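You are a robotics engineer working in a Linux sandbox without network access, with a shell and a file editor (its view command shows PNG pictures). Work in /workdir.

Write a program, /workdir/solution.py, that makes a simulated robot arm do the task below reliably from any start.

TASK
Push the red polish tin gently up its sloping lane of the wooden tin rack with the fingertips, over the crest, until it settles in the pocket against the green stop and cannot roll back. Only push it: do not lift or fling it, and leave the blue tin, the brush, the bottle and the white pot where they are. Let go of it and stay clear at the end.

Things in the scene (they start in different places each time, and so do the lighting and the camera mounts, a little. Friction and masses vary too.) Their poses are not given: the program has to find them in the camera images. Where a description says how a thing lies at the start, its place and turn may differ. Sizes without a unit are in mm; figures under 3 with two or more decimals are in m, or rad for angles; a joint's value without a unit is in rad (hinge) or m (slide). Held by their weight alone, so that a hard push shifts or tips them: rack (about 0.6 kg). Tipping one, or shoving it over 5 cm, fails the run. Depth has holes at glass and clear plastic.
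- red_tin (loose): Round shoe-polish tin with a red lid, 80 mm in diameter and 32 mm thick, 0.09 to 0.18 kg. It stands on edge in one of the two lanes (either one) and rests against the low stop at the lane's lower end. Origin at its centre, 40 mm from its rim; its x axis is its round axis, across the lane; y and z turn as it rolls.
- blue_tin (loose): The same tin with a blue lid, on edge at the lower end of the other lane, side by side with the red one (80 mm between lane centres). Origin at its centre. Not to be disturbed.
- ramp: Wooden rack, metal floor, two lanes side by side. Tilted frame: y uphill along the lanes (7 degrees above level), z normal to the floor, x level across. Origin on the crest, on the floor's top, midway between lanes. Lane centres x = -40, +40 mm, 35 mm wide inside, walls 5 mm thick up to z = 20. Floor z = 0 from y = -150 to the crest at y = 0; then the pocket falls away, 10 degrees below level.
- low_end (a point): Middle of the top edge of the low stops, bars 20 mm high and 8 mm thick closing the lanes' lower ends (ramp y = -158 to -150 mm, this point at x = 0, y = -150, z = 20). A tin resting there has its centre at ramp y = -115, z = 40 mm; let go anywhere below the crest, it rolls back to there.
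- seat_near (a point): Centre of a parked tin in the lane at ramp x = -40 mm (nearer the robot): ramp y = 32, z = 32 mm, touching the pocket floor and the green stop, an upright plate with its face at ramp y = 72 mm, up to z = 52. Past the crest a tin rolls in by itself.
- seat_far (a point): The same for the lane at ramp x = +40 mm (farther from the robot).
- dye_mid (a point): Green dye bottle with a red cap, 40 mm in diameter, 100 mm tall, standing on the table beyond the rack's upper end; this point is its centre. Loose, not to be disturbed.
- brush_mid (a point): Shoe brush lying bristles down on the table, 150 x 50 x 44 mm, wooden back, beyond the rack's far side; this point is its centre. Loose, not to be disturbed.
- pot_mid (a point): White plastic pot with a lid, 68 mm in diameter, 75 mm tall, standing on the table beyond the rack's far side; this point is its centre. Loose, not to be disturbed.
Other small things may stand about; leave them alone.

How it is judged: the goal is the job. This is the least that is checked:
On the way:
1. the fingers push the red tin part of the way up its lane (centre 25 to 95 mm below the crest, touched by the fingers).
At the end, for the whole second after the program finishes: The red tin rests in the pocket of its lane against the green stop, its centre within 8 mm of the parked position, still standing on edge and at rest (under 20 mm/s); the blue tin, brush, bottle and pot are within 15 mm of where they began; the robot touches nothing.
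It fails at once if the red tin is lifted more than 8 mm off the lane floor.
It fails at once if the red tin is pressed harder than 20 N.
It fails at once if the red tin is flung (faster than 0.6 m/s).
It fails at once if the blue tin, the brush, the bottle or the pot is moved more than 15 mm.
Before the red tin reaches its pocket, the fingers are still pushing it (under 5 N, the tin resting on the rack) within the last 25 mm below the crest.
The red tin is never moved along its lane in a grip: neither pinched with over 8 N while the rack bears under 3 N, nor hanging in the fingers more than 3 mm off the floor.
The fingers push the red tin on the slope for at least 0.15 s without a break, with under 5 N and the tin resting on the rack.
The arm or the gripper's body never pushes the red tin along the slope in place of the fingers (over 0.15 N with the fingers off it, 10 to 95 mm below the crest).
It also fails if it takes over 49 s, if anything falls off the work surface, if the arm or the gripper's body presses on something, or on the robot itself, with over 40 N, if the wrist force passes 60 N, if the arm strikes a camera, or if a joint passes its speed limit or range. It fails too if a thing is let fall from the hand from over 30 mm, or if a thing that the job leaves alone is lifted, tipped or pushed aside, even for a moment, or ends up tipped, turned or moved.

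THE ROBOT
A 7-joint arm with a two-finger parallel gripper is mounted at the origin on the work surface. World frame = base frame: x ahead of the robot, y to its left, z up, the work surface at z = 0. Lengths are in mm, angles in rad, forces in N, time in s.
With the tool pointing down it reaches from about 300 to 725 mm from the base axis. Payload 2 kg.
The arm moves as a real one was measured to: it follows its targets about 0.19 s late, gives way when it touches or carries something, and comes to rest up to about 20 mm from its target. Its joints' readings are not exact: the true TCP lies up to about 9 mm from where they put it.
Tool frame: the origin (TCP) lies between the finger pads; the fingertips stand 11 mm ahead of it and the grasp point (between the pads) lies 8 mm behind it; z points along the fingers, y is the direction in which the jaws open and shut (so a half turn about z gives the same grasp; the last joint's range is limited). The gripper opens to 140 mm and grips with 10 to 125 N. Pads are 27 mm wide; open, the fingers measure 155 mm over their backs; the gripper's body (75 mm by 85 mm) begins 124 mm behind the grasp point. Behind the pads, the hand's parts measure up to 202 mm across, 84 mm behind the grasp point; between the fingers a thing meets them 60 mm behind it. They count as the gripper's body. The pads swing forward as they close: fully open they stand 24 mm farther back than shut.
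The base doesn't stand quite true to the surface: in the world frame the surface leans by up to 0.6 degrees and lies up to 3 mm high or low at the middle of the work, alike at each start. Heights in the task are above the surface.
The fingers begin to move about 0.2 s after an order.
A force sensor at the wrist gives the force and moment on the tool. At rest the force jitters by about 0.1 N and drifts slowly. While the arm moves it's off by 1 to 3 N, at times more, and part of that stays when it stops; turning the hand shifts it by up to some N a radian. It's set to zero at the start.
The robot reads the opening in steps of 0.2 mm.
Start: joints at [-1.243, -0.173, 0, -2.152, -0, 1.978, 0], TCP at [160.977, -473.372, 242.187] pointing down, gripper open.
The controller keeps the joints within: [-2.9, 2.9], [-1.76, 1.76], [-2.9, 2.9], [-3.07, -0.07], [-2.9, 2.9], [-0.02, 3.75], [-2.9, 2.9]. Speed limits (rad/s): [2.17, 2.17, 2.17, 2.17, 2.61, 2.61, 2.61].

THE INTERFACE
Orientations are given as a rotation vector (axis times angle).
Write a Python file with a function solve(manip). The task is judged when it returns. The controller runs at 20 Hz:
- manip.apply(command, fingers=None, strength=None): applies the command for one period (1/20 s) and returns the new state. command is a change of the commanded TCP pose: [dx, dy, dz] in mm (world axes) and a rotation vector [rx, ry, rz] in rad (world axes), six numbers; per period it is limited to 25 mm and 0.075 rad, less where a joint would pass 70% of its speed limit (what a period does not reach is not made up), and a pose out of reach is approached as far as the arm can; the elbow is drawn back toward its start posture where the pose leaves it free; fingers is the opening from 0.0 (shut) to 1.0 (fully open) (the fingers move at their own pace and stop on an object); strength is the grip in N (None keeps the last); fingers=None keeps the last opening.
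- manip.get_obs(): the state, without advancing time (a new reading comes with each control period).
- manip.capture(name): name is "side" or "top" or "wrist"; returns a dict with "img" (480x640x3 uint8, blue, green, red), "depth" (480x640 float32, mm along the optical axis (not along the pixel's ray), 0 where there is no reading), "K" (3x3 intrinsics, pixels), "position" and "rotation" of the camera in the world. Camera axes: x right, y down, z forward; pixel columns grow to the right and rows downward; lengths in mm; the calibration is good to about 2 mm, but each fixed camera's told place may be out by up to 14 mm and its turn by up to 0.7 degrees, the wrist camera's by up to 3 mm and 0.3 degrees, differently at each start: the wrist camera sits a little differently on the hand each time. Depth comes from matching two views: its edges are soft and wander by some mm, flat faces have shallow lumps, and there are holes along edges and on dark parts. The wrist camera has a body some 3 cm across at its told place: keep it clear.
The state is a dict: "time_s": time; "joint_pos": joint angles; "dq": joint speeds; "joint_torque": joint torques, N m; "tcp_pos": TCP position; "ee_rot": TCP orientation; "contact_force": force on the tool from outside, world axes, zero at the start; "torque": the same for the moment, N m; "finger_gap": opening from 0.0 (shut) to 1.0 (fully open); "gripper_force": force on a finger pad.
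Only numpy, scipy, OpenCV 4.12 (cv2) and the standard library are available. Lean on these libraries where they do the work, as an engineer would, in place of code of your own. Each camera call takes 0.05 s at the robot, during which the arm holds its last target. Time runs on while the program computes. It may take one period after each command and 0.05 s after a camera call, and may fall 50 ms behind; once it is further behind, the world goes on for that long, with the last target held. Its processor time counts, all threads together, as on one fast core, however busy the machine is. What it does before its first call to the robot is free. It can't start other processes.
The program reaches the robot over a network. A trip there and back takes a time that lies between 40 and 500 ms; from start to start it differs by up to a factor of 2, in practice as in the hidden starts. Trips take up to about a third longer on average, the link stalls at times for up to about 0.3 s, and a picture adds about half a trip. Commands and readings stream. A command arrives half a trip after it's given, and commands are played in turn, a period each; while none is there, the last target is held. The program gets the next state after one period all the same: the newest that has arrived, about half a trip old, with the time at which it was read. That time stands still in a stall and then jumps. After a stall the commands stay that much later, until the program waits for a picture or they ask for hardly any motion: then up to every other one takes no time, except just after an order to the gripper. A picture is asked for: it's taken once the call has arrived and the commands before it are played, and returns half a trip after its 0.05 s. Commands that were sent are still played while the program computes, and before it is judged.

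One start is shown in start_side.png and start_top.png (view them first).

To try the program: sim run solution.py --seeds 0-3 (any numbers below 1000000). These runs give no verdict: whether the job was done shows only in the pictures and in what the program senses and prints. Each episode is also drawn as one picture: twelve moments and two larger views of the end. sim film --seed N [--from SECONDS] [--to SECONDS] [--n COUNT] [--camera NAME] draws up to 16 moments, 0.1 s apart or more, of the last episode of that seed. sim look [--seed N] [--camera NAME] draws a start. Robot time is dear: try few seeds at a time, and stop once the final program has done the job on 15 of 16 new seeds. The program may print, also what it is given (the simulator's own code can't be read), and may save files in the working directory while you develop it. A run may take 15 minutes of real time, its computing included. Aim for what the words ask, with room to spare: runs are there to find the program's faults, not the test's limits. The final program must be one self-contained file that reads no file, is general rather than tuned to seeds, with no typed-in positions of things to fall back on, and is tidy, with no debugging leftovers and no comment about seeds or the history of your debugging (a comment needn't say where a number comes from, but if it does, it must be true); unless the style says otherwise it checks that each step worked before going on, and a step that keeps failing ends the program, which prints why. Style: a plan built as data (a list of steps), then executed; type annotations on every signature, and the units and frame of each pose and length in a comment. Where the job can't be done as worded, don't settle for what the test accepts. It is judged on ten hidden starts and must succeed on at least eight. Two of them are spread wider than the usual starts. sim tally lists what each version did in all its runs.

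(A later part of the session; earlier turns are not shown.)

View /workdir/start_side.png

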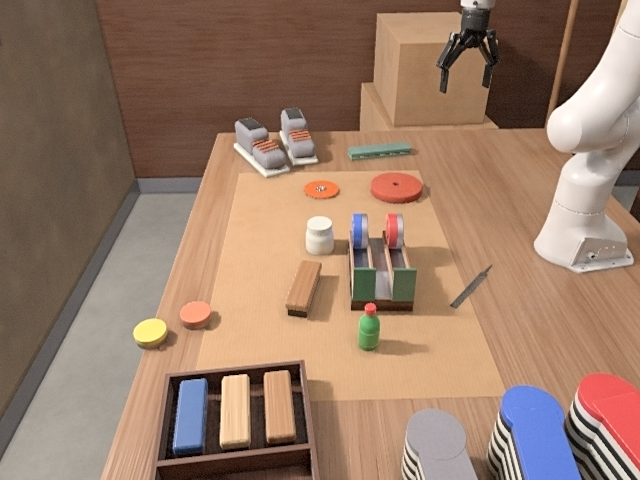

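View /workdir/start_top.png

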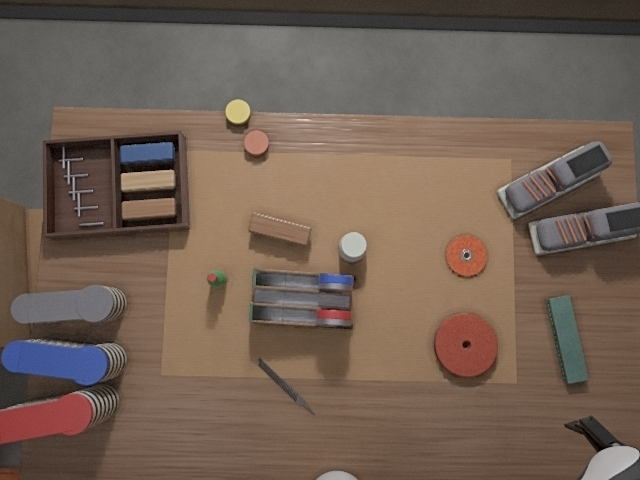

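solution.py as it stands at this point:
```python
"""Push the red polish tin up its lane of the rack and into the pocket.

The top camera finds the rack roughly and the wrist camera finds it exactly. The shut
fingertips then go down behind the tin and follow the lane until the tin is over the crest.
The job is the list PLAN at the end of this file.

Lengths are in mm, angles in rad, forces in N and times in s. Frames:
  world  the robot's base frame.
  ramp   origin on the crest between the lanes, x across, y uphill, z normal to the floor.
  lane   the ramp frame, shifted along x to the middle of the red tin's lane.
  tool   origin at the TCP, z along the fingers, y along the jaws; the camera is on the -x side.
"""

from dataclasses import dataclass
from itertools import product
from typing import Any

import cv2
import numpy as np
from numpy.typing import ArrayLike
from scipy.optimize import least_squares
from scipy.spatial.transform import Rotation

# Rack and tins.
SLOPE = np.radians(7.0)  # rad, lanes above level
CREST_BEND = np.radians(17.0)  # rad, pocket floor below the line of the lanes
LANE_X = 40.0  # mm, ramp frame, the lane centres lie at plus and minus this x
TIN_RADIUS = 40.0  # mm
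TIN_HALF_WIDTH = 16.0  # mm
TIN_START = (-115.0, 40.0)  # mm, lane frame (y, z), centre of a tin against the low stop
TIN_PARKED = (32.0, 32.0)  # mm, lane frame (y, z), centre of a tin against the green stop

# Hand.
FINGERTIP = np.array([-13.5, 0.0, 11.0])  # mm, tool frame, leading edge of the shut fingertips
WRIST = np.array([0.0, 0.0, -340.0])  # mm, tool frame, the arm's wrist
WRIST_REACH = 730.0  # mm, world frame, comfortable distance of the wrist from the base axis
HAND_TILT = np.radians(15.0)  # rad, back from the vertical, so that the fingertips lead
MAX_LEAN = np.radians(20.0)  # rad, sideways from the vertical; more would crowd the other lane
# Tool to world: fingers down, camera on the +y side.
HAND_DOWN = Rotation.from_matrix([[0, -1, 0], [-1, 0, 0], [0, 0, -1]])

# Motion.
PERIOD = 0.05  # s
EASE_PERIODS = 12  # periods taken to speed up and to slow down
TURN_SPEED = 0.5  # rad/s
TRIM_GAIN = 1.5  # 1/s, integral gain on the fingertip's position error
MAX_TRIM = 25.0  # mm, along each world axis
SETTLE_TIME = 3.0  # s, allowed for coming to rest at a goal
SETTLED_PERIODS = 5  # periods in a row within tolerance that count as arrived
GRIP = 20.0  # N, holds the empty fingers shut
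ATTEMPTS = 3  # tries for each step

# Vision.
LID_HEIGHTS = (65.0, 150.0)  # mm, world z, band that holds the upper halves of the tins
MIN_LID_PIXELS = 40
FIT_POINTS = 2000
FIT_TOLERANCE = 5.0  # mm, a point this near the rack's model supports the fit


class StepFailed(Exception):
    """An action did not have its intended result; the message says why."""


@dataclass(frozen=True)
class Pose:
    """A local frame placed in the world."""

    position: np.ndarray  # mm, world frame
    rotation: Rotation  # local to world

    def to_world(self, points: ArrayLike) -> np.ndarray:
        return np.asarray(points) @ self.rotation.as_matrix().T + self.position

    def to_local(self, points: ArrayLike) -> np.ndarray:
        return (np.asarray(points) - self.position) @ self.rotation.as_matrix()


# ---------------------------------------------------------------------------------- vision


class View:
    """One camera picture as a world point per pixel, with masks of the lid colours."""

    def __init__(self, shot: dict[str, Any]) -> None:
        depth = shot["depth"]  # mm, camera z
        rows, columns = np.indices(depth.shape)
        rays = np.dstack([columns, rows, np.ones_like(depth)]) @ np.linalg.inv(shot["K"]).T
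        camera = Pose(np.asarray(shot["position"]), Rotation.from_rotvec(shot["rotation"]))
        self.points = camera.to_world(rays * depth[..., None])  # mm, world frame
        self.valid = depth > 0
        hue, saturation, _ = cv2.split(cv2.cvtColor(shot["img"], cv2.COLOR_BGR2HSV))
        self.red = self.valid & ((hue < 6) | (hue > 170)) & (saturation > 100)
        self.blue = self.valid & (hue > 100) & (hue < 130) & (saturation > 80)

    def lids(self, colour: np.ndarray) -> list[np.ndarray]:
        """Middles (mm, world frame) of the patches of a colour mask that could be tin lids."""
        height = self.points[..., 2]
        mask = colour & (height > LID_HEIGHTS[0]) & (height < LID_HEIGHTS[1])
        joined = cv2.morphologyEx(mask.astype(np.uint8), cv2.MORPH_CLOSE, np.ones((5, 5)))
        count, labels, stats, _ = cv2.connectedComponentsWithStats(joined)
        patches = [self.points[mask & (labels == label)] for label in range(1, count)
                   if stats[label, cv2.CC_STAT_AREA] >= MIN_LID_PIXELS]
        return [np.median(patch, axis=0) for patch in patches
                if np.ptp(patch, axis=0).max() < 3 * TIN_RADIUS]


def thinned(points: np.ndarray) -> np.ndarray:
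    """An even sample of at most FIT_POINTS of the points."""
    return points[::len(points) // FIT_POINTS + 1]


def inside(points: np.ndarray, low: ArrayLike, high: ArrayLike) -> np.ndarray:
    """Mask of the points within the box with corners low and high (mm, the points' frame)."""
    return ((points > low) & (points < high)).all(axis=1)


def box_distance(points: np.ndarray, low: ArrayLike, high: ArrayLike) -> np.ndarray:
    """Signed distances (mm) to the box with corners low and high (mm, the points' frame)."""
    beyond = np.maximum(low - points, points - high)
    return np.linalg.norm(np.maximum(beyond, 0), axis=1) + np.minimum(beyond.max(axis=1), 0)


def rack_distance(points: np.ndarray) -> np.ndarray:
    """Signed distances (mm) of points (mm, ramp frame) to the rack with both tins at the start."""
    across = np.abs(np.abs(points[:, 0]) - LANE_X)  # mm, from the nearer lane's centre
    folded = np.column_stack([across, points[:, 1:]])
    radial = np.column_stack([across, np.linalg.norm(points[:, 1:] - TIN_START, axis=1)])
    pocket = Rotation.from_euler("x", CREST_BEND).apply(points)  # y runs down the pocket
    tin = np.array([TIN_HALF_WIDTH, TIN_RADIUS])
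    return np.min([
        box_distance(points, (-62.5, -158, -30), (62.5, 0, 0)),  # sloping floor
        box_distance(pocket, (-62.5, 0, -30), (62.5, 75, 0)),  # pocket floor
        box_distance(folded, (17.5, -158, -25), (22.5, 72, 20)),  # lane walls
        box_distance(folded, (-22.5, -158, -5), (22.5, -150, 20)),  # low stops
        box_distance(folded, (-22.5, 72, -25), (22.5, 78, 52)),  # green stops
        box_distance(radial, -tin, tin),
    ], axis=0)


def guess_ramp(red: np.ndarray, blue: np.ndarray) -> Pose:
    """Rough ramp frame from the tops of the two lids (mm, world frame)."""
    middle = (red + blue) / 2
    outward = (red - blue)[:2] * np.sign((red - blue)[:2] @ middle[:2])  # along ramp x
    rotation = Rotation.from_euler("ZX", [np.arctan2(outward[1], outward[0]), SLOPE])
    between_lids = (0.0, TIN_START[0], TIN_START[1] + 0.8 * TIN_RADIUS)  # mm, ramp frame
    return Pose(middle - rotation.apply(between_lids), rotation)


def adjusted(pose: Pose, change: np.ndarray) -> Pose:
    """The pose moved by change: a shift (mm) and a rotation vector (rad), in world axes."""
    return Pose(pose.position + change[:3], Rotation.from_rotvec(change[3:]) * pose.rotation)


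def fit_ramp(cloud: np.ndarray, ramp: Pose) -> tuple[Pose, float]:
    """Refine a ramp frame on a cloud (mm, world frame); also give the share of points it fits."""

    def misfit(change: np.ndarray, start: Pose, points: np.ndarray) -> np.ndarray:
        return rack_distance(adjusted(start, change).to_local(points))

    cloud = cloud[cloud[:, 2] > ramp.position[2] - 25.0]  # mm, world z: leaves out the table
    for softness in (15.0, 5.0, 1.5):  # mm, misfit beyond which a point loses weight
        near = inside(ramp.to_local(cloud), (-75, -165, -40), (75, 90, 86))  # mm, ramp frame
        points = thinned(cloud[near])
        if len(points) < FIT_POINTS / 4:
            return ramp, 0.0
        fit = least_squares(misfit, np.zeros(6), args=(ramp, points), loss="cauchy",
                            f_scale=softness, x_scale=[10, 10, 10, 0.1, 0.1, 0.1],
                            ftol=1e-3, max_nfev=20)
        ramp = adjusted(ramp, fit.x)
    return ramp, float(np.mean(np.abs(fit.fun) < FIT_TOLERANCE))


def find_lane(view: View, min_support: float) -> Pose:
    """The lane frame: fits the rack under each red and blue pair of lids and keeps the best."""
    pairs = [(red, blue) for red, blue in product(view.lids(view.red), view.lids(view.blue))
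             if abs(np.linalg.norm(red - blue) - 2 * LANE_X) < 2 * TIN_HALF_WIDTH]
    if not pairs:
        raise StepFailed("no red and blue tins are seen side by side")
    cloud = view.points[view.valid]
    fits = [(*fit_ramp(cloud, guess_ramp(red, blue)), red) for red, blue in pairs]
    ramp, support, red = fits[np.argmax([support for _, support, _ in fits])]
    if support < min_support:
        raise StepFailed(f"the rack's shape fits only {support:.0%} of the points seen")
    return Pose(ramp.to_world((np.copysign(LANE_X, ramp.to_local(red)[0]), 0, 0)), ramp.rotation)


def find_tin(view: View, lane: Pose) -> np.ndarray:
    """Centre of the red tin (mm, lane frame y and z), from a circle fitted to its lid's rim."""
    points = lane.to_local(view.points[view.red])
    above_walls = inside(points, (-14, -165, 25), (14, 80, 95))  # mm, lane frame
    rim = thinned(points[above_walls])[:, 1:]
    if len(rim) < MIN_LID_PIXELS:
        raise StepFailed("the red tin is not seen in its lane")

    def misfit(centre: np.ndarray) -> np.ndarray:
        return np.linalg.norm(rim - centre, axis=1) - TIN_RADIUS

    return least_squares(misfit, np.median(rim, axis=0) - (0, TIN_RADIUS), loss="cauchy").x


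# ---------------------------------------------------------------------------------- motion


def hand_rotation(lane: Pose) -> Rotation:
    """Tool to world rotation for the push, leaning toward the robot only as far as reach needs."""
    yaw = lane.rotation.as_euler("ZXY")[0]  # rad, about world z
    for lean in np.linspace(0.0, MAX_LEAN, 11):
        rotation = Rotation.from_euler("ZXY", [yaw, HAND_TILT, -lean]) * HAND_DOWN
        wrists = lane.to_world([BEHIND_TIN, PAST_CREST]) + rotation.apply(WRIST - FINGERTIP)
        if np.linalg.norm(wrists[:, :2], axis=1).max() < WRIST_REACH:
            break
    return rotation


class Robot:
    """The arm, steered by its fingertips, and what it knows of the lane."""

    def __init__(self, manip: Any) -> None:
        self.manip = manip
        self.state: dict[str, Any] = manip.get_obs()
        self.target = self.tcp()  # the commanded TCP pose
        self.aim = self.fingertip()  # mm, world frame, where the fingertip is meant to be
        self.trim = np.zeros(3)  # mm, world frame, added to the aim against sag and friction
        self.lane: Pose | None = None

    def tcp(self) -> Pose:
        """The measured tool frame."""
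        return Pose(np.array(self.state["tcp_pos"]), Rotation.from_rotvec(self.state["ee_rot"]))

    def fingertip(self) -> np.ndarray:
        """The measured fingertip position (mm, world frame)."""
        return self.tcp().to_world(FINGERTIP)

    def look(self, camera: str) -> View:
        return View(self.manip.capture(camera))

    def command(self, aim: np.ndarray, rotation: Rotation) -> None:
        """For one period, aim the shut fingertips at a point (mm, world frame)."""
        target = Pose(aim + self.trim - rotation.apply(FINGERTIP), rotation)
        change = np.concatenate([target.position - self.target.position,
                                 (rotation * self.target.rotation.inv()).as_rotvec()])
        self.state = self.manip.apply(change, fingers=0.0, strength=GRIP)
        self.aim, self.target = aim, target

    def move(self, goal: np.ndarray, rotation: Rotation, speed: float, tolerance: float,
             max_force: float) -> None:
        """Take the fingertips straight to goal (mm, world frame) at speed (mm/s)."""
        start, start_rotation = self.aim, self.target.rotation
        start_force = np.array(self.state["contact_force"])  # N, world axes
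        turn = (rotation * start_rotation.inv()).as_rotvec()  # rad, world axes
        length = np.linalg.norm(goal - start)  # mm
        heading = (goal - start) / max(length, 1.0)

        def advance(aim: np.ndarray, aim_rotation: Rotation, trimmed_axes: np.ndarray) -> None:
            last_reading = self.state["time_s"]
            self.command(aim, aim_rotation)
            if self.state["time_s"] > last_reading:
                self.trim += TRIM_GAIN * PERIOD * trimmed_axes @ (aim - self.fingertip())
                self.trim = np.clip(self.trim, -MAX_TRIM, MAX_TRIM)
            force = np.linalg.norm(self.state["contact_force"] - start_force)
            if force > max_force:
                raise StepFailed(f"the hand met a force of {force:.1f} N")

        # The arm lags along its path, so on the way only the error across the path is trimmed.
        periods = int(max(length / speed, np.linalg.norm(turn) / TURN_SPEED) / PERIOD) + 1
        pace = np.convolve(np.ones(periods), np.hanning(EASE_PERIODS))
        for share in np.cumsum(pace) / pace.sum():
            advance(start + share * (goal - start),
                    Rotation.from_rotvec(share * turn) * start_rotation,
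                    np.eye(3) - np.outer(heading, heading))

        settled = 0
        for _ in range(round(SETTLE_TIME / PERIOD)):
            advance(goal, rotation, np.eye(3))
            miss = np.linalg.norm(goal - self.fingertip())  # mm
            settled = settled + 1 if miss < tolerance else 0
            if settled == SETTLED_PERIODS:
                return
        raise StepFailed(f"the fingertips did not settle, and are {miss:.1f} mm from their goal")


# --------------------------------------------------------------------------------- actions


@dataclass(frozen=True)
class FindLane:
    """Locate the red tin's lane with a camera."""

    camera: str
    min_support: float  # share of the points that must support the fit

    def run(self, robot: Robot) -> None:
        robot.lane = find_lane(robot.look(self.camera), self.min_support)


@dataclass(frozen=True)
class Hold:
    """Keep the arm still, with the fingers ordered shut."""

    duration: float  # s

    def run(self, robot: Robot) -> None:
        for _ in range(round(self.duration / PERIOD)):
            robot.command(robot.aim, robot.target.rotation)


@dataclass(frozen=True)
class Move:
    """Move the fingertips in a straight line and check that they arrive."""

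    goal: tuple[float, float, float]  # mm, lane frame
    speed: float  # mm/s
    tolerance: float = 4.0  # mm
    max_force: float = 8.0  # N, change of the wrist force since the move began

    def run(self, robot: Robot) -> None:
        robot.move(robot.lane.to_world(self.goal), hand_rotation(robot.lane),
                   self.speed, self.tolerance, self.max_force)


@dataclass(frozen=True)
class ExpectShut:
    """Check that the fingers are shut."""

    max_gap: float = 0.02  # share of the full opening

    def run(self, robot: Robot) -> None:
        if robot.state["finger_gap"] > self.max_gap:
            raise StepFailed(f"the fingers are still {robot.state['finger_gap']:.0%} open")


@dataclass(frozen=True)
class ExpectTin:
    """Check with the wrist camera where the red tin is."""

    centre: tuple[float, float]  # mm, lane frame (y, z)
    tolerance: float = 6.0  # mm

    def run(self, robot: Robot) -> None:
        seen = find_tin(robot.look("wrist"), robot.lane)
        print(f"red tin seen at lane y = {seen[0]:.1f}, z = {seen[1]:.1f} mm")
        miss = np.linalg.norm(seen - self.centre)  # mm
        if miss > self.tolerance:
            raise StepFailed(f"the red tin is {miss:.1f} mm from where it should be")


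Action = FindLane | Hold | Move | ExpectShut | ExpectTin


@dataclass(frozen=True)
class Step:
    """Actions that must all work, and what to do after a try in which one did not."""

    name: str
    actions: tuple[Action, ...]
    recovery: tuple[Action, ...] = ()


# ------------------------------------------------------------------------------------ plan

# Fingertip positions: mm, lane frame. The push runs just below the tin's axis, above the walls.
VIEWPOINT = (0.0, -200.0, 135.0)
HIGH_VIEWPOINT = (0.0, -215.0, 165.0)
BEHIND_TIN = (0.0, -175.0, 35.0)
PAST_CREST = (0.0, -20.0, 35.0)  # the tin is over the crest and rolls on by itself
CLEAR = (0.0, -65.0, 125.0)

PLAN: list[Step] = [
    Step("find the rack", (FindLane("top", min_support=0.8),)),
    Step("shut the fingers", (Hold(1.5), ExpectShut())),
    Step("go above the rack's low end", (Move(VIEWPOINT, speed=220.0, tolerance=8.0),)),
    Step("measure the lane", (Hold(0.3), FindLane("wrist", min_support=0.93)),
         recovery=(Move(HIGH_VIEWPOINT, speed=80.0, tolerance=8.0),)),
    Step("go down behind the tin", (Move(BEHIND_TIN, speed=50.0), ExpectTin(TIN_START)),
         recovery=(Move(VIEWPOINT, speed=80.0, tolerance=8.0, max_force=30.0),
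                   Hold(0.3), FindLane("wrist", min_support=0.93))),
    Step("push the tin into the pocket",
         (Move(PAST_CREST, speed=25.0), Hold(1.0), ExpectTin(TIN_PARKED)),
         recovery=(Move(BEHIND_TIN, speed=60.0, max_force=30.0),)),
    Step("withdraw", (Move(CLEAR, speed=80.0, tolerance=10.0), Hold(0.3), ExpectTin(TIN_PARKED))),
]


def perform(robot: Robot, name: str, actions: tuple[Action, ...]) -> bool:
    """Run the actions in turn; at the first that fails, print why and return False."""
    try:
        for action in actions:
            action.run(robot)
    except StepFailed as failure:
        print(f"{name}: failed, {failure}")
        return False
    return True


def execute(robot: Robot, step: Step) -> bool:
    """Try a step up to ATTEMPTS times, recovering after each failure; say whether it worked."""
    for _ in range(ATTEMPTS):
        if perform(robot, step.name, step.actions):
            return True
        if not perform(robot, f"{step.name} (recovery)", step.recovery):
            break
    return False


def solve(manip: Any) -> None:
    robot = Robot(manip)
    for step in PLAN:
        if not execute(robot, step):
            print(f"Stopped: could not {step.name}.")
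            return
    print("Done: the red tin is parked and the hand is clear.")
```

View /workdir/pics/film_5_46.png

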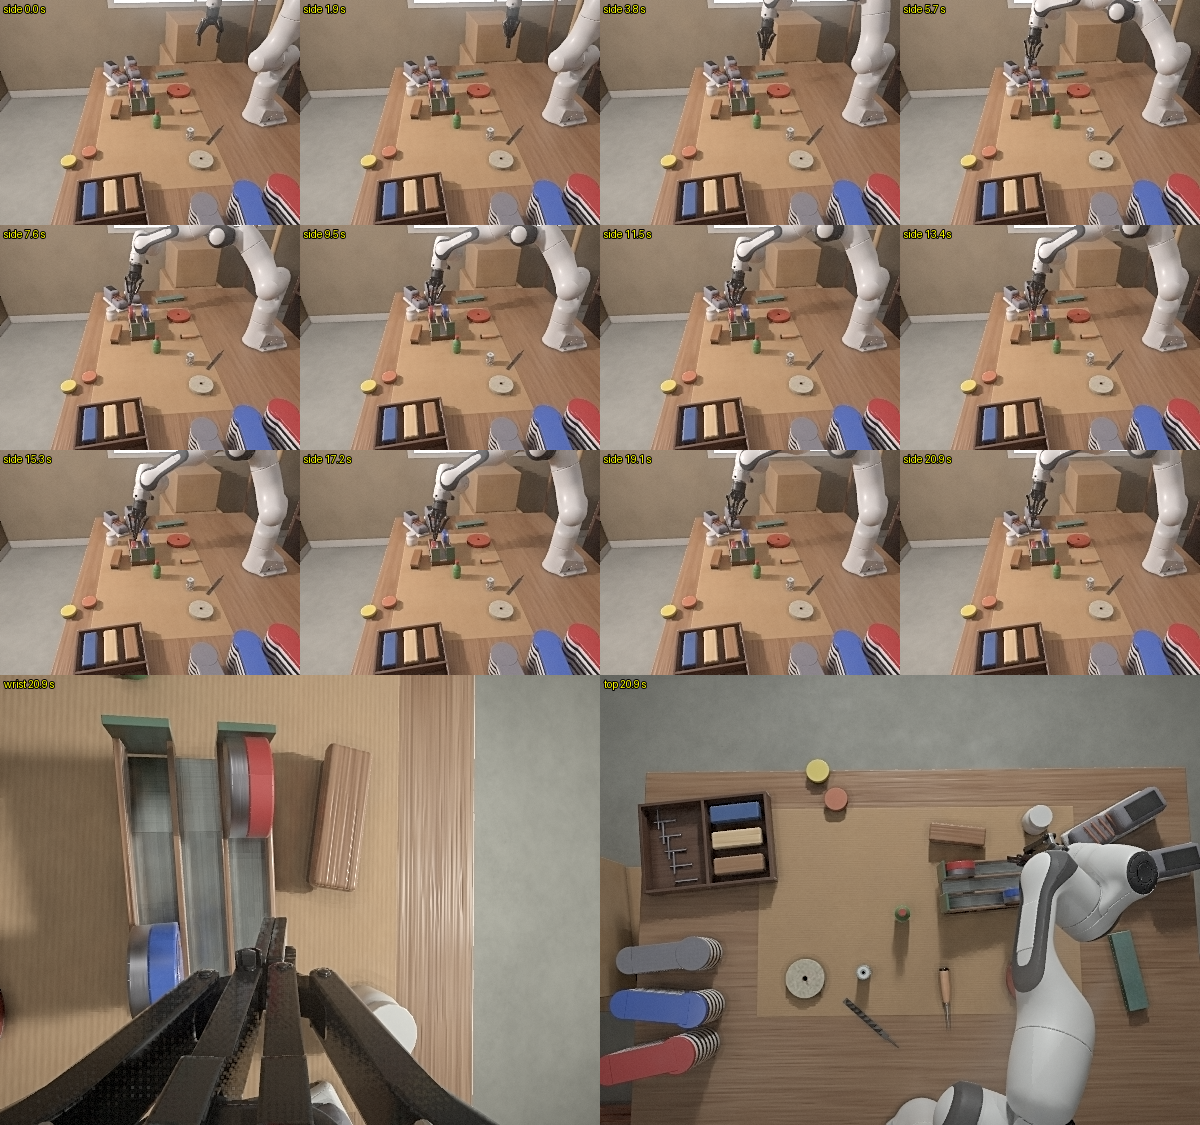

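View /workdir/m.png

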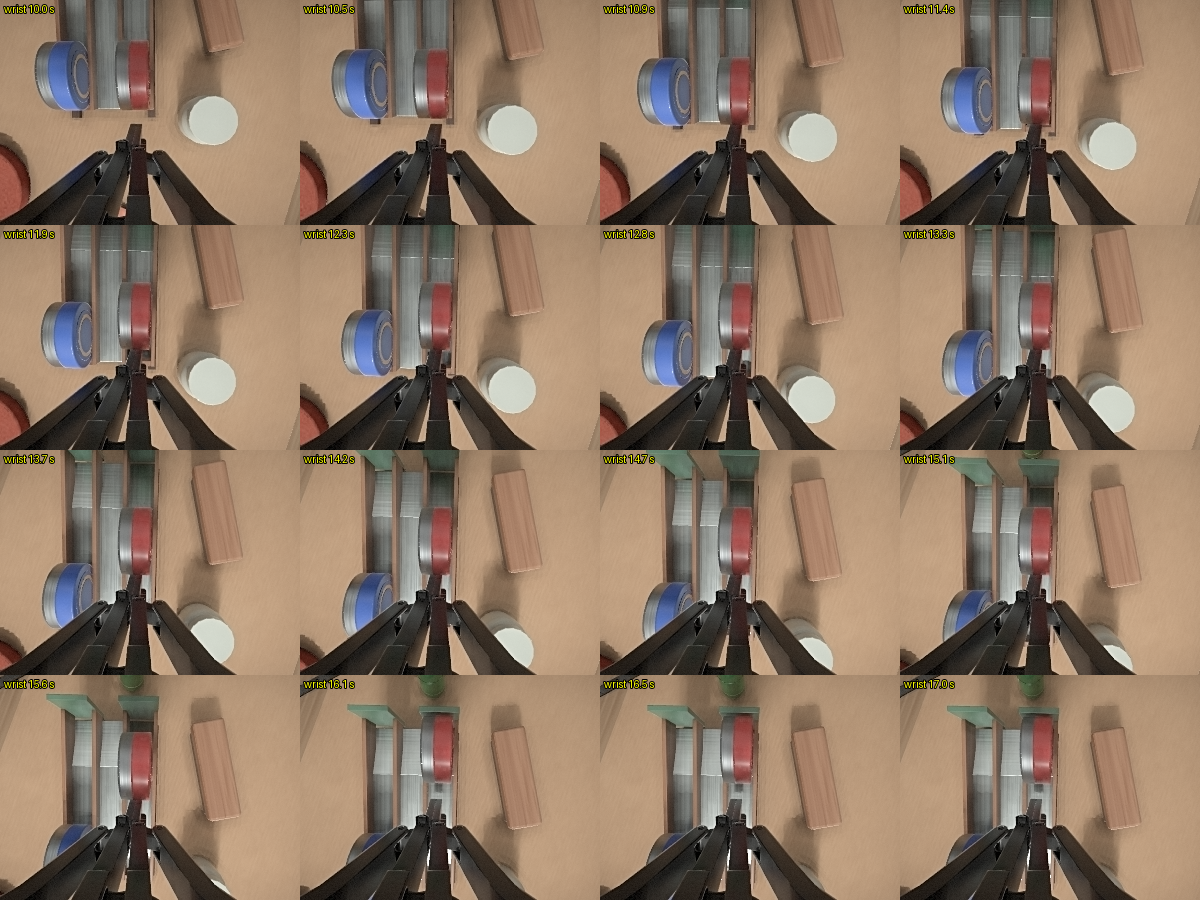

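```bash
cd /workdir; python3 - <<'E'
s=open('solution.py').read()
def rep(a,b):
    global s
    assert s.count(a)==1,a
    s=s.replace(a,b)
rep('''# ---------------------------------------------------------------------------------- vision
''','''@dataclass(frozen=True)
class Rack:
    """Where the rack stands and which of its lanes holds the red tin."""

    ramp: Pose  # the ramp frame
    lane_x: float  # mm, ramp frame, middle of the red tin's lane

    @property
    def lane(self) -> Pose:
        """The lane frame."""
        return Pose(self.ramp.to_world((self.lane_x, 0, 0)), self.ramp.rotation)


# ---------------------------------------------------------------------------------- vision
''')
rep('''def find_lane(view: View, min_support: float) -> Pose:
    """The lane frame: fits the rack under each red and blue pair of lids and keeps the best."""''','''def find_rack(view: View, min_support: float) -> Rack:
    """Fit the rack under each red and blue pair of lids and keep the best fit."""''')
rep("    return Pose(ramp.to_world((np.copysign(LANE_X, ramp.to_local(red)[0]), 0, 0)), ramp.rotation)","    return Rack(ramp, np.copysign(LANE_X, ramp.to_local(red)[0]))")
rep('''def find_tin(view: View, lane: Pose) -> np.ndarray:
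    """Centre of the red tin (mm, lane frame y and z), from a circle fitted to its lid's rim."""
    points = lane.to_local(view.points[view.red])
''','''def find_tin(view: View, rack: Rack) -> np.ndarray:
    """Centre of the red tin (mm, lane frame y and z), from a circle fitted to its lid's rim.

    The rack is fitted anew in the same picture, so that errors in the arm's readings cancel.
    """
    cloud = view.points[view.valid]
    tin_and_fingers = inside(rack.lane.to_local(cloud),
                             (-25, -210, 24), (25, 68, 95))  # mm, lane frame
    ramp, _ = fit_ramp(cloud[~tin_and_fingers], rack.ramp, CLOSE_FIT)
    points = Rack(ramp, rack.lane_x).lane.to_local(view.points[view.red])
''')
rep("def fit_ramp(cloud: np.ndarray, ramp: Pose) -> tuple[Pose, float]:","def fit_ramp(cloud: np.ndarray, ramp: Pose, rounds: tuple[float, ...]) -> tuple[Pose, float]:")
rep("    for softness in (15.0, 5.0, 1.5):  # mm, misfit beyond which a point loses weight","    for softness in rounds:")
rep("fit_ramp(cloud, guess_ramp(red, blue))","fit_ramp(cloud, guess_ramp(red, blue), WIDE_FIT)")
rep("supports the fit\n","supports the fit\n# Rounds of a fit, each given as the misfit (mm) beyond which a point loses weight.\nWIDE_FIT = (15.0, 5.0, 1.5)\nCLOSE_FIT = (1.5,)\n")
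rep("self.lane: Pose | None = None","self.rack: Rack | None = None")
rep("what it knows of the lane","what it knows of the rack")
rep("robot.lane = find_lane(","robot.rack = find_rack(")
rep('''        robot.move(robot.lane.to_world(self.goal), hand_rotation(robot.lane),
''','''        lane = robot.rack.lane
        robot.move(lane.to_world(self.goal), hand_rotation(lane),
''')
rep('robot.look("wrist"), robot.lane)','robot.look("wrist"), robot.rack)')
rep("Locate the red tin's lane with a camera","Locate the rack and the red tin's lane with a camera")
s=s.replace("FindLane","FindRack")
rep("The push runs just below the tin's axis, above the walls.","The push runs about level with the tin's axis.")
rep("BEHIND_TIN = (0.0, -175.0, 35.0)","BEHIND_TIN = (0.0, -173.0, 41.0)  # clears the low stop even if the hand sags as it sets off")
rep("PAST_CREST = (0.0, -20.0, 35.0)","PAST_CREST = (0.0, -19.0, 35.0)")
open('solution.py','w').write(s)
E
sed -i 's/rb\[0\].lane/rb[0].rack.lane/' dev/tail.py
cat > dev/audit.py <<'E'
import sys,pickle,time;sys.path.insert(0,'.')
from solution import *
import solution as S
from scipy.spatial import cKDTree
np.set_printoptions(precision=1,suppress=True,floatmode='fixed')
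of=S.fit_ramp;sup=[]
def f(*a):
    o=of(*a);sup.append(round(o[1],2));return o
S.fit_ramp=f
H=np.array([(x*np.interp(-z,[0,50,60,125,135],[13.5,13.5,19,19,38]),y*np.interp(-z,[0,45,55,65,135],[7,8,14,30,60]),z) for z in range(11,-200,-6) for x in(-1,0,1) for y in(-1,-.5,0,.5,1)])
for fn in sys.argv[1:]:
    L=pickle.load(open(fn,'rb'));sup.clear();V=[View(c) for n,c in L['c']]
    top=find_rack(V[0],.5);rk=find_rack(V[1],.5);l=rk.lane
    tins=[find_tin(v,rk) for v in V[2:]]
    T=[Pose(s['tcp_pos'],Rotation.from_rotvec(s['ee_rot'])) for s,_,_ in L['s']]
    tip=np.array([l.to_local(t.to_world(FINGERTIP)) for t in T]);m=(tip[:,2]<50)&(tip[:,1]>-160)&(tip[:,1]<-30)
    hand=np.vstack([l.to_local(t.to_world(H)) for t in T[::2]]);low=hand[inside(hand,(-25,-158,-50),(25,70,100))][:,2].min()
    e=cv2.erode(V[0].valid.astype('u1'),np.ones((3,3)))>0
    C=top.lane.to_local(V[0].points[e&(V[0].points[...,2]<200)&(V[0].points[...,2]>-30)]);Cr=C+(rk.lane_x,0,0);C=C[~inside(Cr,(-78,-172,-99),(78,95,200))]
    d,i=cKDTree(C).query(hand[hand[:,2]<200],distance_upper_bound=120);j=d.argmin()
    b=hand+(2*rk.lane_x,0,0);tn=np.array([16,40.]);db=box_distance(np.c_[b[:,0],np.linalg.norm(b[:,1:]-TIN_START,axis=1)],-tn,tn).min()
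    print(fn,sup,'toperr',l.to_local(top.lane.position),'tins',*tins,f'\n    lateral {abs(tip[m,0]).max():.1f} over-wall {low-20:.1f} blue {db:.0f} other {d[j]:.0f} at',C[i[j]],'q4max',round(max(s['joint_pos'][3] for s,_,_ in L['s']),2))
E
python3 dev/audit.py data/r_*
```

```text
data/r_526_31.pkl [0.93, 0.99, 0.99, 0.97, 0.99] toperr [-2.8 32.7 -5.6] tins [-115.9   40.4] [32.1 32.2] [32.1 32.4] 
    lateral 4.1 over-wall 9.5 blue 44 other 35 at [  22.7 -173.5   -6.3] q4max -1.67
data/r_655_-136.pkl [0.94, 0.99, 0.99, 0.98, 0.99] toperr [ 3.2 -0.4 -8.3] tins [-115.5   40.6] [32.0 32.5] [31.8 32.4] 
    lateral 1.0 over-wall 8.5 blue 24 other 24 at [  -3.7 -176.1    5.7] q4max -1.12
```

```bash
cd /workdir; mkdir -p data/old; mv data/r_* data/old; cat solution.py dev/tail.py > dev/logged.py; sim run dev/logged.py --seeds 43,40,35,28,17 2>&1; python3 dev/audit.py data/r_*
```

```text
seed 43: ran (21.52 s, 0.32 s of it while the program computed)
  peaks (forces smoothed over 0.04 s; joint_speed as a share of its limit): {'wrist_N': 1.32, 'joint_speed': 0.31}
  printed:
    red tin seen at lane y = -115.1, z = 40.4 mm
    red tin seen at lane y = 32.3, z = 32.2 mm
    red tin seen at lane y = 32.3, z = 32.4 mm
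    Done: the red tin is parked and the hand is clear.
    /workdir/data/r_653_-118.pkl
seed 40: ran (20.77 s, 0.28 s of it while the program computed)
  peaks (forces smoothed over 0.04 s; joint_speed as a share of its limit): {'wrist_N': 1.37, 'joint_speed': 0.22}
  printed:
    red tin seen at lane y = -115.0, z = 40.4 mm
    red tin seen at lane y = 32.4, z = 32.3 mm
    red tin seen at lane y = 32.1, z = 32.3 mm
    Done: the red tin is parked and the hand is clear.
    /workdir/data/r_485_103.pkl
seed 35: ran (21.58 s, 0.29 s of it while the program computed)
  peaks (forces smoothed over 0.04 s; joint_speed as a share of its limit): {'wrist_N': 1.64, 'joint_speed': 0.37}
  printed:
    red tin seen at lane y = -115.3, z = 40.5 mm
    red tin seen at lane y = 32.1, z = 32.6 mm
    red tin seen at lane y = 32.0, z = 32.5 mm
    Done: the red tin is parked and the hand is clear.
    /workdir/data/r_605_-57.pkl
seed 28: ran (21.76 s, 0.31 s of it while the program computed)
  peaks (forces smoothed over 0.04 s; joint_speed as a share of its limit): {'wrist_N': 1.43, 'joint_speed': 0.22}
  printed:
    red tin seen at lane y = -115.8, z = 40.6 mm
    red tin seen at lane y = 32.2, z = 32.3 mm
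    red tin seen at lane y = 31.7, z = 32.4 mm
    Done: the red tin is parked and the hand is clear.
    /workdir/data/r_579_194.pkl
seed 17: ran (20.25 s, 0.21 s of it while the program computed)
  peaks (forces smoothed over 0.04 s; joint_speed as a share of its limit): {'wrist_N': 1.47, 'joint_speed': 0.22}
  printed:
    red tin seen at lane y = -115.2, z = 40.2 mm
    red tin seen at lane y = 32.3, z = 32.1 mm
    red tin seen at lane y = 32.1, z = 32.1 mm
    Done: the red tin is parked and the hand is clear.
    /workdir/data/r_466_-51.pkl
seed 17 drawn, picture: /workdir/pics/film_10_17.png
seed 28 drawn, picture: /workdir/pics/film_10_28.png
seed 35 drawn, picture: /workdir/pics/film_10_35.png
seed 40 drawn, picture: /workdir/pics/film_10_40.png
seed 43 drawn, picture: /workdir/pics/film_10_43.png
5 run
data/r_466_-51.pkl [0.94, 1.0, 0.99, 0.98, 0.98] toperr [-18.9  17.3  -9.6] tins [-115.2   40.2] [32.3 32.1] [32.1 32.1] 
    lateral 3.6 over-wall 10.2 blue 42 other 31 at [-207.2 -407.1  206.2] q4max -2.1
data/r_485_103.pkl [0.94, 0.99, 0.99, 0.98, 0.99] toperr [-16.4  -8.5  -9.1] tins [-115.0   40.4] [32.4 32.3] [32.1 32.3] 
    lateral 1.4 over-wall 10.9 blue 45 other 50 at [ -12.2 -172.8  -16.6] q4max -2.15
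data/r_579_194.pkl [0.95, 0.99, 0.99, 0.97, 0.99] toperr [-17.6  15.3  -2.7] tins [-115.8   40.6] [32.2 32.3] [31.7 32.4] 
    lateral 3.4 over-wall 10.4 blue 47 other 54 at [  15.6 -173.2  -16.6] q4max -2.15
data/r_605_-57.pkl [0.94, 0.99, 0.99, 0.98, 0.99] toperr [-0.7 10.1 11.6] tins [-115.3   40.5] [32.1 32.6] [32.0 32.5] 
    lateral 1.5 over-wall 9.2 blue 54 other 50 at [  24.2 -177.1  -10.0] q4max -1.06
data/r_653_-118.pkl [0.94, 0.99, 0.99, 0.98, 0.99] toperr [-3.2 10.5 -0.8] tins [-115.1   40.4] [32.3 32.2] [32.3 32.4] 
    lateral 0.8 over-wall 8.3 blue 17 other 18 at [-536.4 -243.6  187.1] q4max -1.14
```

```bash
cd /workdir; python3 - <<'E'
s=open('solution.py').read()
def rep(a,b):
    global s
    assert s.count(a)==1,a
    s=s.replace(a,b)
i=s.index("# Fingertip positions: mm");j=s.index("PLAN: list[Step]")
blk=s[i:j];s=s[:i]+s[j:]
rep("# Motion.\n",blk+"# Motion.\n")
rep("        return np.asarray(points) @ self",'        """Points (mm) from the local frame to the world frame."""\n        return np.asarray(points) @ self')
rep("        return (np.asarray(points) - self",'        """Points (mm) from the world frame to the local frame."""\n        return (np.asarray(points) - self')
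rep("# the commanded TCP pose","# mm, world frame, the commanded TCP pose")
rep("ramp: Pose  # the ramp frame","ramp: Pose  # mm, the ramp frame in the world")
rep("self.aim, self.target.rotation\n","self.aim, self.target.rotation  # mm, world frame; tool to world\n")
rep('''        """Take the fingertips straight to goal (mm, world frame) at speed (mm/s)."""''','''        """Take the fingertips straight to goal (mm, world frame) and rotation (tool to world).

        Moves at speed (mm/s) and fails unless they settle within tolerance (mm), or at once if
        the wrist force changes by more than max_force (N).
        """''')
rep('"""The measured tool frame."""','"""The measured TCP pose (mm, world frame)."""')
rep('"""The lane frame."""','"""The lane frame in the world (mm)."""')
open('solution.py','w').write(s)
E
awk 'length>100' solution.py
cat solution.py - > dev/fault.py <<'E'

_solve=solve
def solve(manip):
    class M:
        fired=False
        get_obs=staticmethod(manip.get_obs);capture=staticmethod(manip.capture)
        def apply(s,c,**k):
            o=dict(manip.apply(c,**k))
            if o['time_s']>13.5 and not s.fired: s.fired=True;o['contact_force']=o['contact_force']+10
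            return o
    _solve(M())
E
sim run dev/fault.py --seeds 5
```

```text
seed 5: ran (29.17 s, 0.26 s of it while the program computed)
  peaks (forces smoothed over 0.04 s; joint_speed as a share of its limit): {'wrist_N': 1.53, 'joint_speed': 0.23}
  printed:
    red tin seen at lane y = -115.0, z = 40.4 mm
    push the tin into the pocket: failed, the hand met a force of 16.9 N
    red tin seen at lane y = 32.3, z = 32.4 mm
    red tin seen at lane y = 31.9, z = 32.4 mm
    Done: the red tin is parked and the hand is clear.
seed 5 drawn, picture: /workdir/pics/film_11_5.png
1 run
```

```bash
cd /workdir; sim run solution.py --seeds 2000-2007 2>&1 | tee data/f1.txt
```

```text
seed 2000: ran (21.44 s, 0.2 s of it while the program computed)
  peaks (forces smoothed over 0.04 s; joint_speed as a share of its limit): {'wrist_N': 1.53, 'joint_speed': 0.2}
  printed:
    red tin seen at lane y = -115.1, z = 40.1 mm
    red tin seen at lane y = 32.3, z = 32.0 mm
    red tin seen at lane y = 32.2, z = 32.1 mm
    Done: the red tin is parked and the hand is clear.
seed 2001: ran (21.25 s, 0.46 s of it while the program computed)
  peaks (forces smoothed over 0.04 s; joint_speed as a share of its limit): {'wrist_N': 2.16, 'joint_speed': 0.3}
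  printed:
    red tin seen at lane y = -116.0, z = 40.4 mm
    red tin seen at lane y = 32.2, z = 32.2 mm
    red tin seen at lane y = 32.0, z = 32.4 mm
    Done: the red tin is parked and the hand is clear.
seed 2002: ran (21.71 s, 0.24 s of it while the program computed)
  peaks (forces smoothed over 0.04 s; joint_speed as a share of its limit): {'wrist_N': 1.49, 'joint_speed': 0.22}
  printed:
    red tin seen at lane y = -115.6, z = 40.4 mm
    red tin seen at lane y = 32.0, z = 32.4 mm
    red tin seen at lane y = 31.6, z = 32.5 mm
    Done: the red tin is parked and the hand is clear.
seed 2003: ran (21.66 s, 0.2 s of it while the program computed)
  peaks (forces smoothed over 0.04 s; joint_speed as a share of its limit): {'wrist_N': 1.54, 'joint_speed': 0.24}
  printed:
    red tin seen at lane y = -115.2, z = 40.3 mm
    red tin seen at lane y = 32.0, z = 32.2 mm
    red tin seen at lane y = 31.8, z = 32.3 mm
    Done: the red tin is parked and the hand is clear.
seed 2004: ran (21.44 s, 0.2 s of it while the program computed)
  peaks (forces smoothed over 0.04 s; joint_speed as a share of its limit): {'wrist_N': 1.56, 'joint_speed': 0.24}
  printed:
    red tin seen at lane y = -115.7, z = 40.3 mm
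    red tin seen at lane y = 32.3, z = 32.1 mm
    red tin seen at lane y = 31.9, z = 32.2 mm
    Done: the red tin is parked and the hand is clear.
seed 2005: ran (20.75 s, 0.25 s of it while the program computed)
  peaks (forces smoothed over 0.04 s; joint_speed as a share of its limit): {'wrist_N': 1.49, 'joint_speed': 0.37}
  printed:
    red tin seen at lane y = -115.0, z = 40.7 mm
    red tin seen at lane y = 32.2, z = 32.6 mm
    red tin seen at lane y = 31.8, z = 32.9 mm
    Done: the red tin is parked and the hand is clear.
seed 2006: ran (21.47 s, 0.16 s of it while the program computed)
  peaks (forces smoothed over 0.04 s; joint_speed as a share of its limit): {'wrist_N': 1.54, 'joint_speed': 0.22}
  printed:
    red tin seen at lane y = -115.3, z = 40.0 mm
    red tin seen at lane y = 32.2, z = 32.0 mm
    red tin seen at lane y = 32.0, z = 32.2 mm
    Done: the red tin is parked and the hand is clear.
seed 2007: ran (21.25 s, 0.22 s of it while the program computed)
  peaks (forces smoothed over 0.04 s; joint_speed as a share of its limit): {'wrist_N': 1.54, 'joint_speed': 0.22}
  printed:
    red tin seen at lane y = -114.9, z = 40.6 mm
    red tin seen at lane y = 32.2, z = 32.5 mm
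    red tin seen at lane y = 31.9, z = 32.6 mm
    Done: the red tin is parked and the hand is clear.
seed 2000 drawn, picture: /workdir/pics/film_19_2000.png
seed 2001 drawn, picture: /workdir/pics/film_19_2001.png
seed 2002 drawn, picture: /workdir/pics/film_19_2002.png
seed 2003 drawn, picture: /workdir/pics/film_19_2003.png
seed 2004 drawn, picture: /workdir/pics/film_19_2004.png
seed 2005 drawn, picture: /workdir/pics/film_19_2005.png
seed 2006 drawn, picture: /workdir/pics/film_19_2006.png
seed 2007 drawn, picture: /workdir/pics/film_19_2007.png
8 run
```

```bash
cd /workdir; sim run solution.py --seeds 2008-2015 2>&1 | tee data/f2.txt | grep -v drawn; python3 - <<'E'
import cv2,glob,numpy as np
T=[]
for s in range(2000,2016):
    im=cv2.imread(glob.glob(f'pics/film_*_{s}.png')[0])
    z=lambda a:cv2.resize(a[55:190,75:255],(300,225),interpolation=cv2.INTER_CUBIC)
    t=np.hstack([z(im[:225,:300]),z(im[450:675,900:]),cv2.resize(im[675:,:600],(300,225),interpolation=cv2.INTER_AREA)])
    cv2.putText(t,str(s),(4,20),0,.7,(0,255,255),2);T.append(t)
for k in (0,1): cv2.imwrite(f'data/end{k}.png',np.vstack([np.hstack(T[i:i+2]) for i in range(8*k,8*k+8,2)]))
E
sim tally
```

View /workdir/data/end0.png

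View /workdir/data/end1.png

```text
seed 2008: ran (20.93 s, 0.26 s of it while the program computed)
  peaks (forces smoothed over 0.04 s; joint_speed as a share of its limit): {'wrist_N': 1.47, 'joint_speed': 0.26}
  printed:
    red tin seen at lane y = -115.5, z = 40.5 mm
    red tin seen at lane y = 32.0, z = 32.4 mm
    red tin seen at lane y = 31.9, z = 32.3 mm
    Done: the red tin is parked and the hand is clear.
seed 2009: ran (21.24 s, 0.45 s of it while the program computed)
  peaks (forces smoothed over 0.04 s; joint_speed as a share of its limit): {'wrist_N': 1.36, 'joint_speed': 0.19}
  printed:
    red tin seen at lane y = -115.7, z = 40.5 mm
    red tin seen at lane y = 31.9, z = 32.4 mm
    red tin seen at lane y = 31.9, z = 32.6 mm
    Done: the red tin is parked and the hand is clear.
seed 2010: ran (21.81 s, 0.28 s of it while the program computed)
  peaks (forces smoothed over 0.04 s; joint_speed as a share of its limit): {'wrist_N': 1.46, 'joint_speed': 0.21}
  printed:
    red tin seen at lane y = -114.9, z = 40.4 mm
    red tin seen at lane y = 32.1, z = 32.4 mm
    red tin seen at lane y = 32.1, z = 32.6 mm
    Done: the red tin is parked and the hand is clear.
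seed 2011: ran (20.59 s, 0.22 s of it while the program computed)
  peaks (forces smoothed over 0.04 s; joint_speed as a share of its limit): {'wrist_N': 1.41, 'joint_speed': 0.22}
  printed:
    red tin seen at lane y = -115.0, z = 40.3 mm
    red tin seen at lane y = 32.2, z = 32.3 mm
    red tin seen at lane y = 32.2, z = 32.3 mm
    Done: the red tin is parked and the hand is clear.
seed 2012: ran (21.22 s, 0.26 s of it while the program computed)
  peaks (forces smoothed over 0.04 s; joint_speed as a share of its limit): {'wrist_N': 1.5, 'joint_speed': 0.22}
  printed:
    red tin seen at lane y = -115.8, z = 40.6 mm
    red tin seen at lane y = 32.1, z = 32.3 mm
    red tin seen at lane y = 31.7, z = 32.4 mm
    Done: the red tin is parked and the hand is clear.
seed 2013: ran (21.3 s, 0.24 s of it while the program computed)
  peaks (forces smoothed over 0.04 s; joint_speed as a share of its limit): {'wrist_N': 1.46, 'joint_speed': 0.32}
  printed:
    red tin seen at lane y = -115.6, z = 40.4 mm
    red tin seen at lane y = 32.1, z = 32.4 mm
    red tin seen at lane y = 31.7, z = 32.3 mm
    Done: the red tin is parked and the hand is clear.
seed 2014: ran (21.33 s, 0.24 s of it while the program computed)
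  peaks (forces smoothed over 0.04 s; joint_speed as a share of its limit): {'wrist_N': 1.51, 'joint_speed': 0.19}
  printed:
    red tin seen at lane y = -115.0, z = 40.6 mm
    red tin seen at lane y = 32.2, z = 32.6 mm
    red tin seen at lane y = 32.1, z = 32.8 mm
    Done: the red tin is parked and the hand is clear.
seed 2015: ran (21.71 s, 0.36 s of it while the program computed)
  peaks (forces smoothed over 0.04 s; joint_speed as a share of its limit): {'wrist_N': 1.55, 'joint_speed': 0.24}
  printed:
    red tin seen at lane y = -114.8, z = 40.4 mm
    red tin seen at lane y = 32.3, z = 32.4 mm
    red tin seen at lane y = 31.9, z = 32.4 mm
    Done: the red tin is parked and the hand is clear.
8 run
version 1, dev/probe0.py: 1 runs, on seeds 1; peak wrist force 0 N, highest fall 0 mm, largest shift of a thing to be left alone 0 mm
version 2, dev/probe1.py: 2 runs, on seeds 1-2; peak wrist force 1 N, highest fall 0 mm, largest shift of a thing to be left alone 0 mm
version 3, dev/logged.py: 2 runs, on seeds 1,46; peak wrist force 2 N, highest fall 0 mm, largest shift of a thing to be left alone 0 mm
version 4, dev/logged.py: 5 runs, on seeds 17,28,35,40,43; peak wrist force 2 N, highest fall 0 mm, largest shift of a thing to be left alone 0 mm
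version 5, dev/fault.py: 1 runs, on seeds 5; peak wrist force 2 N, highest fall 0 mm, largest shift of a thing to be left alone 0 mm
version 6, solution.py as it stands: 16 runs, on seeds 2000-2015; peak wrist force 2 N, highest fall 0 mm, largest shift of a thing to be left alone 0 mm
```

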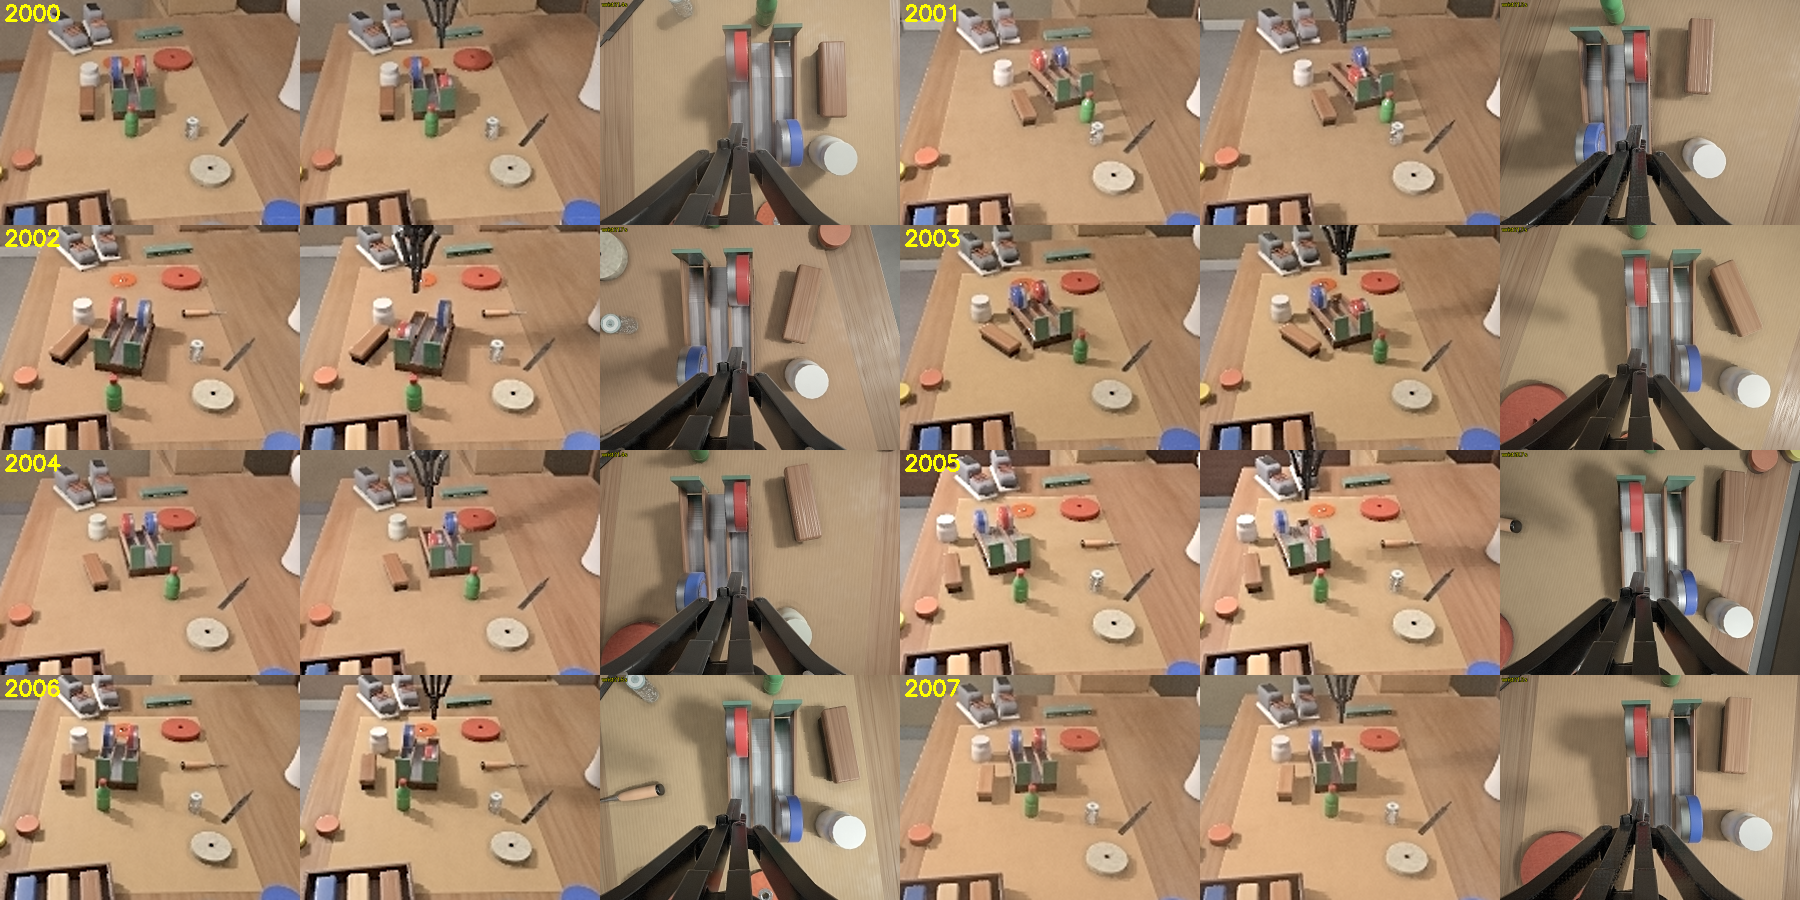

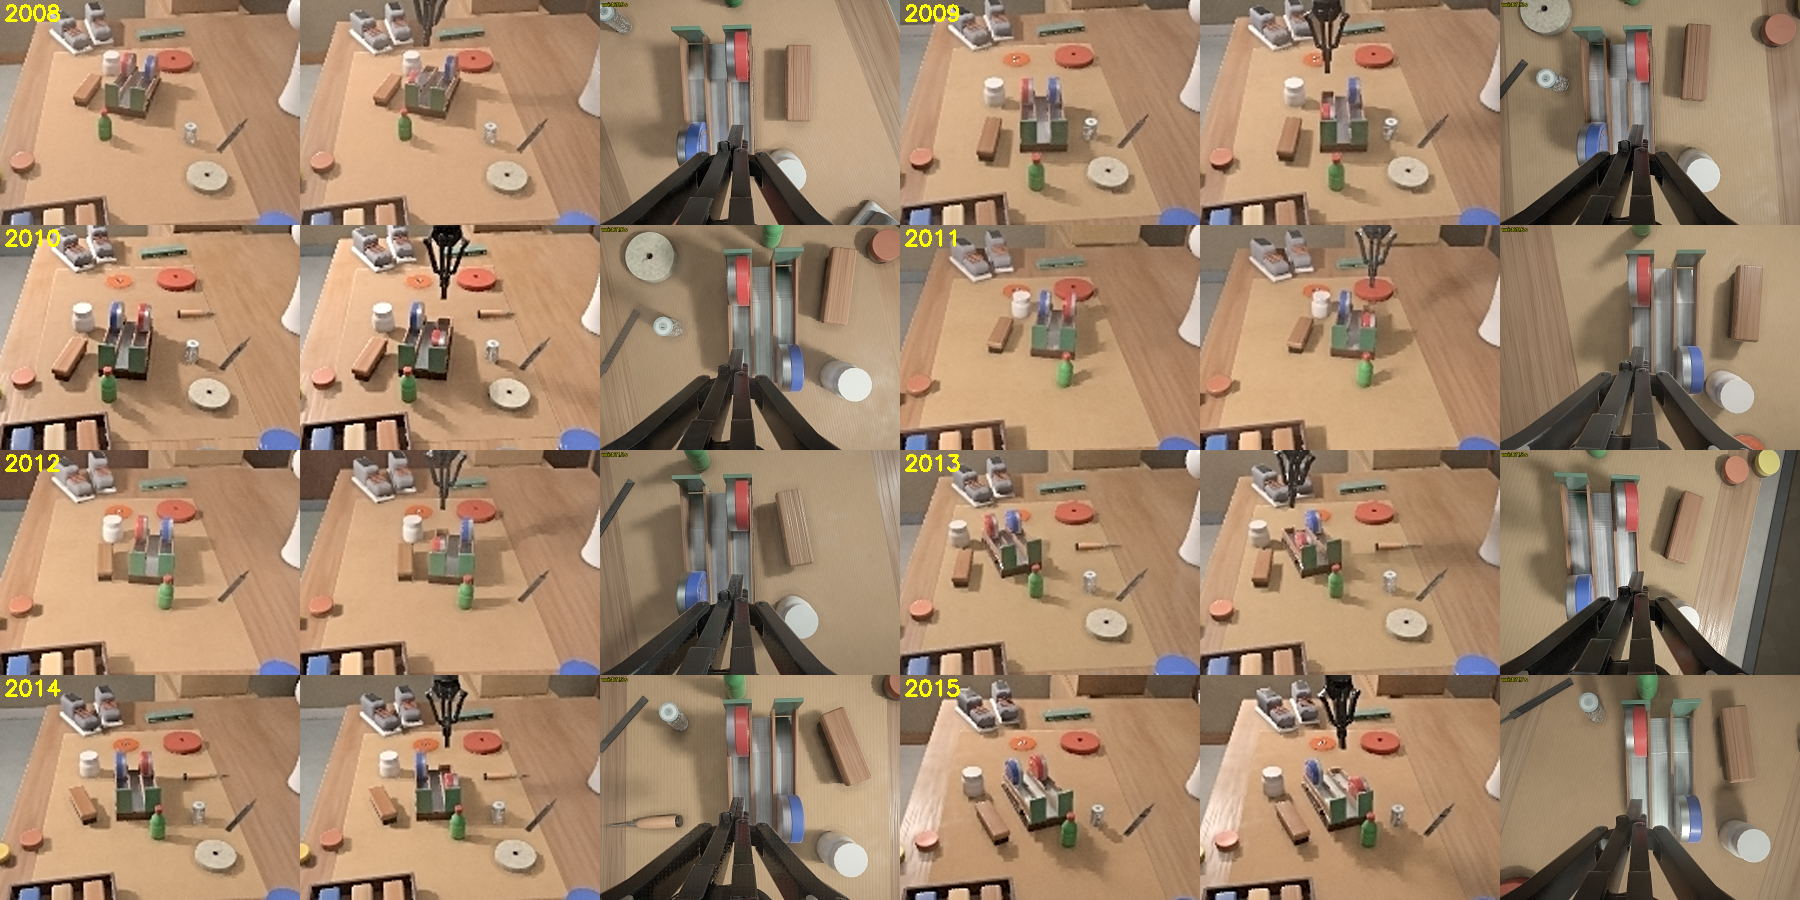

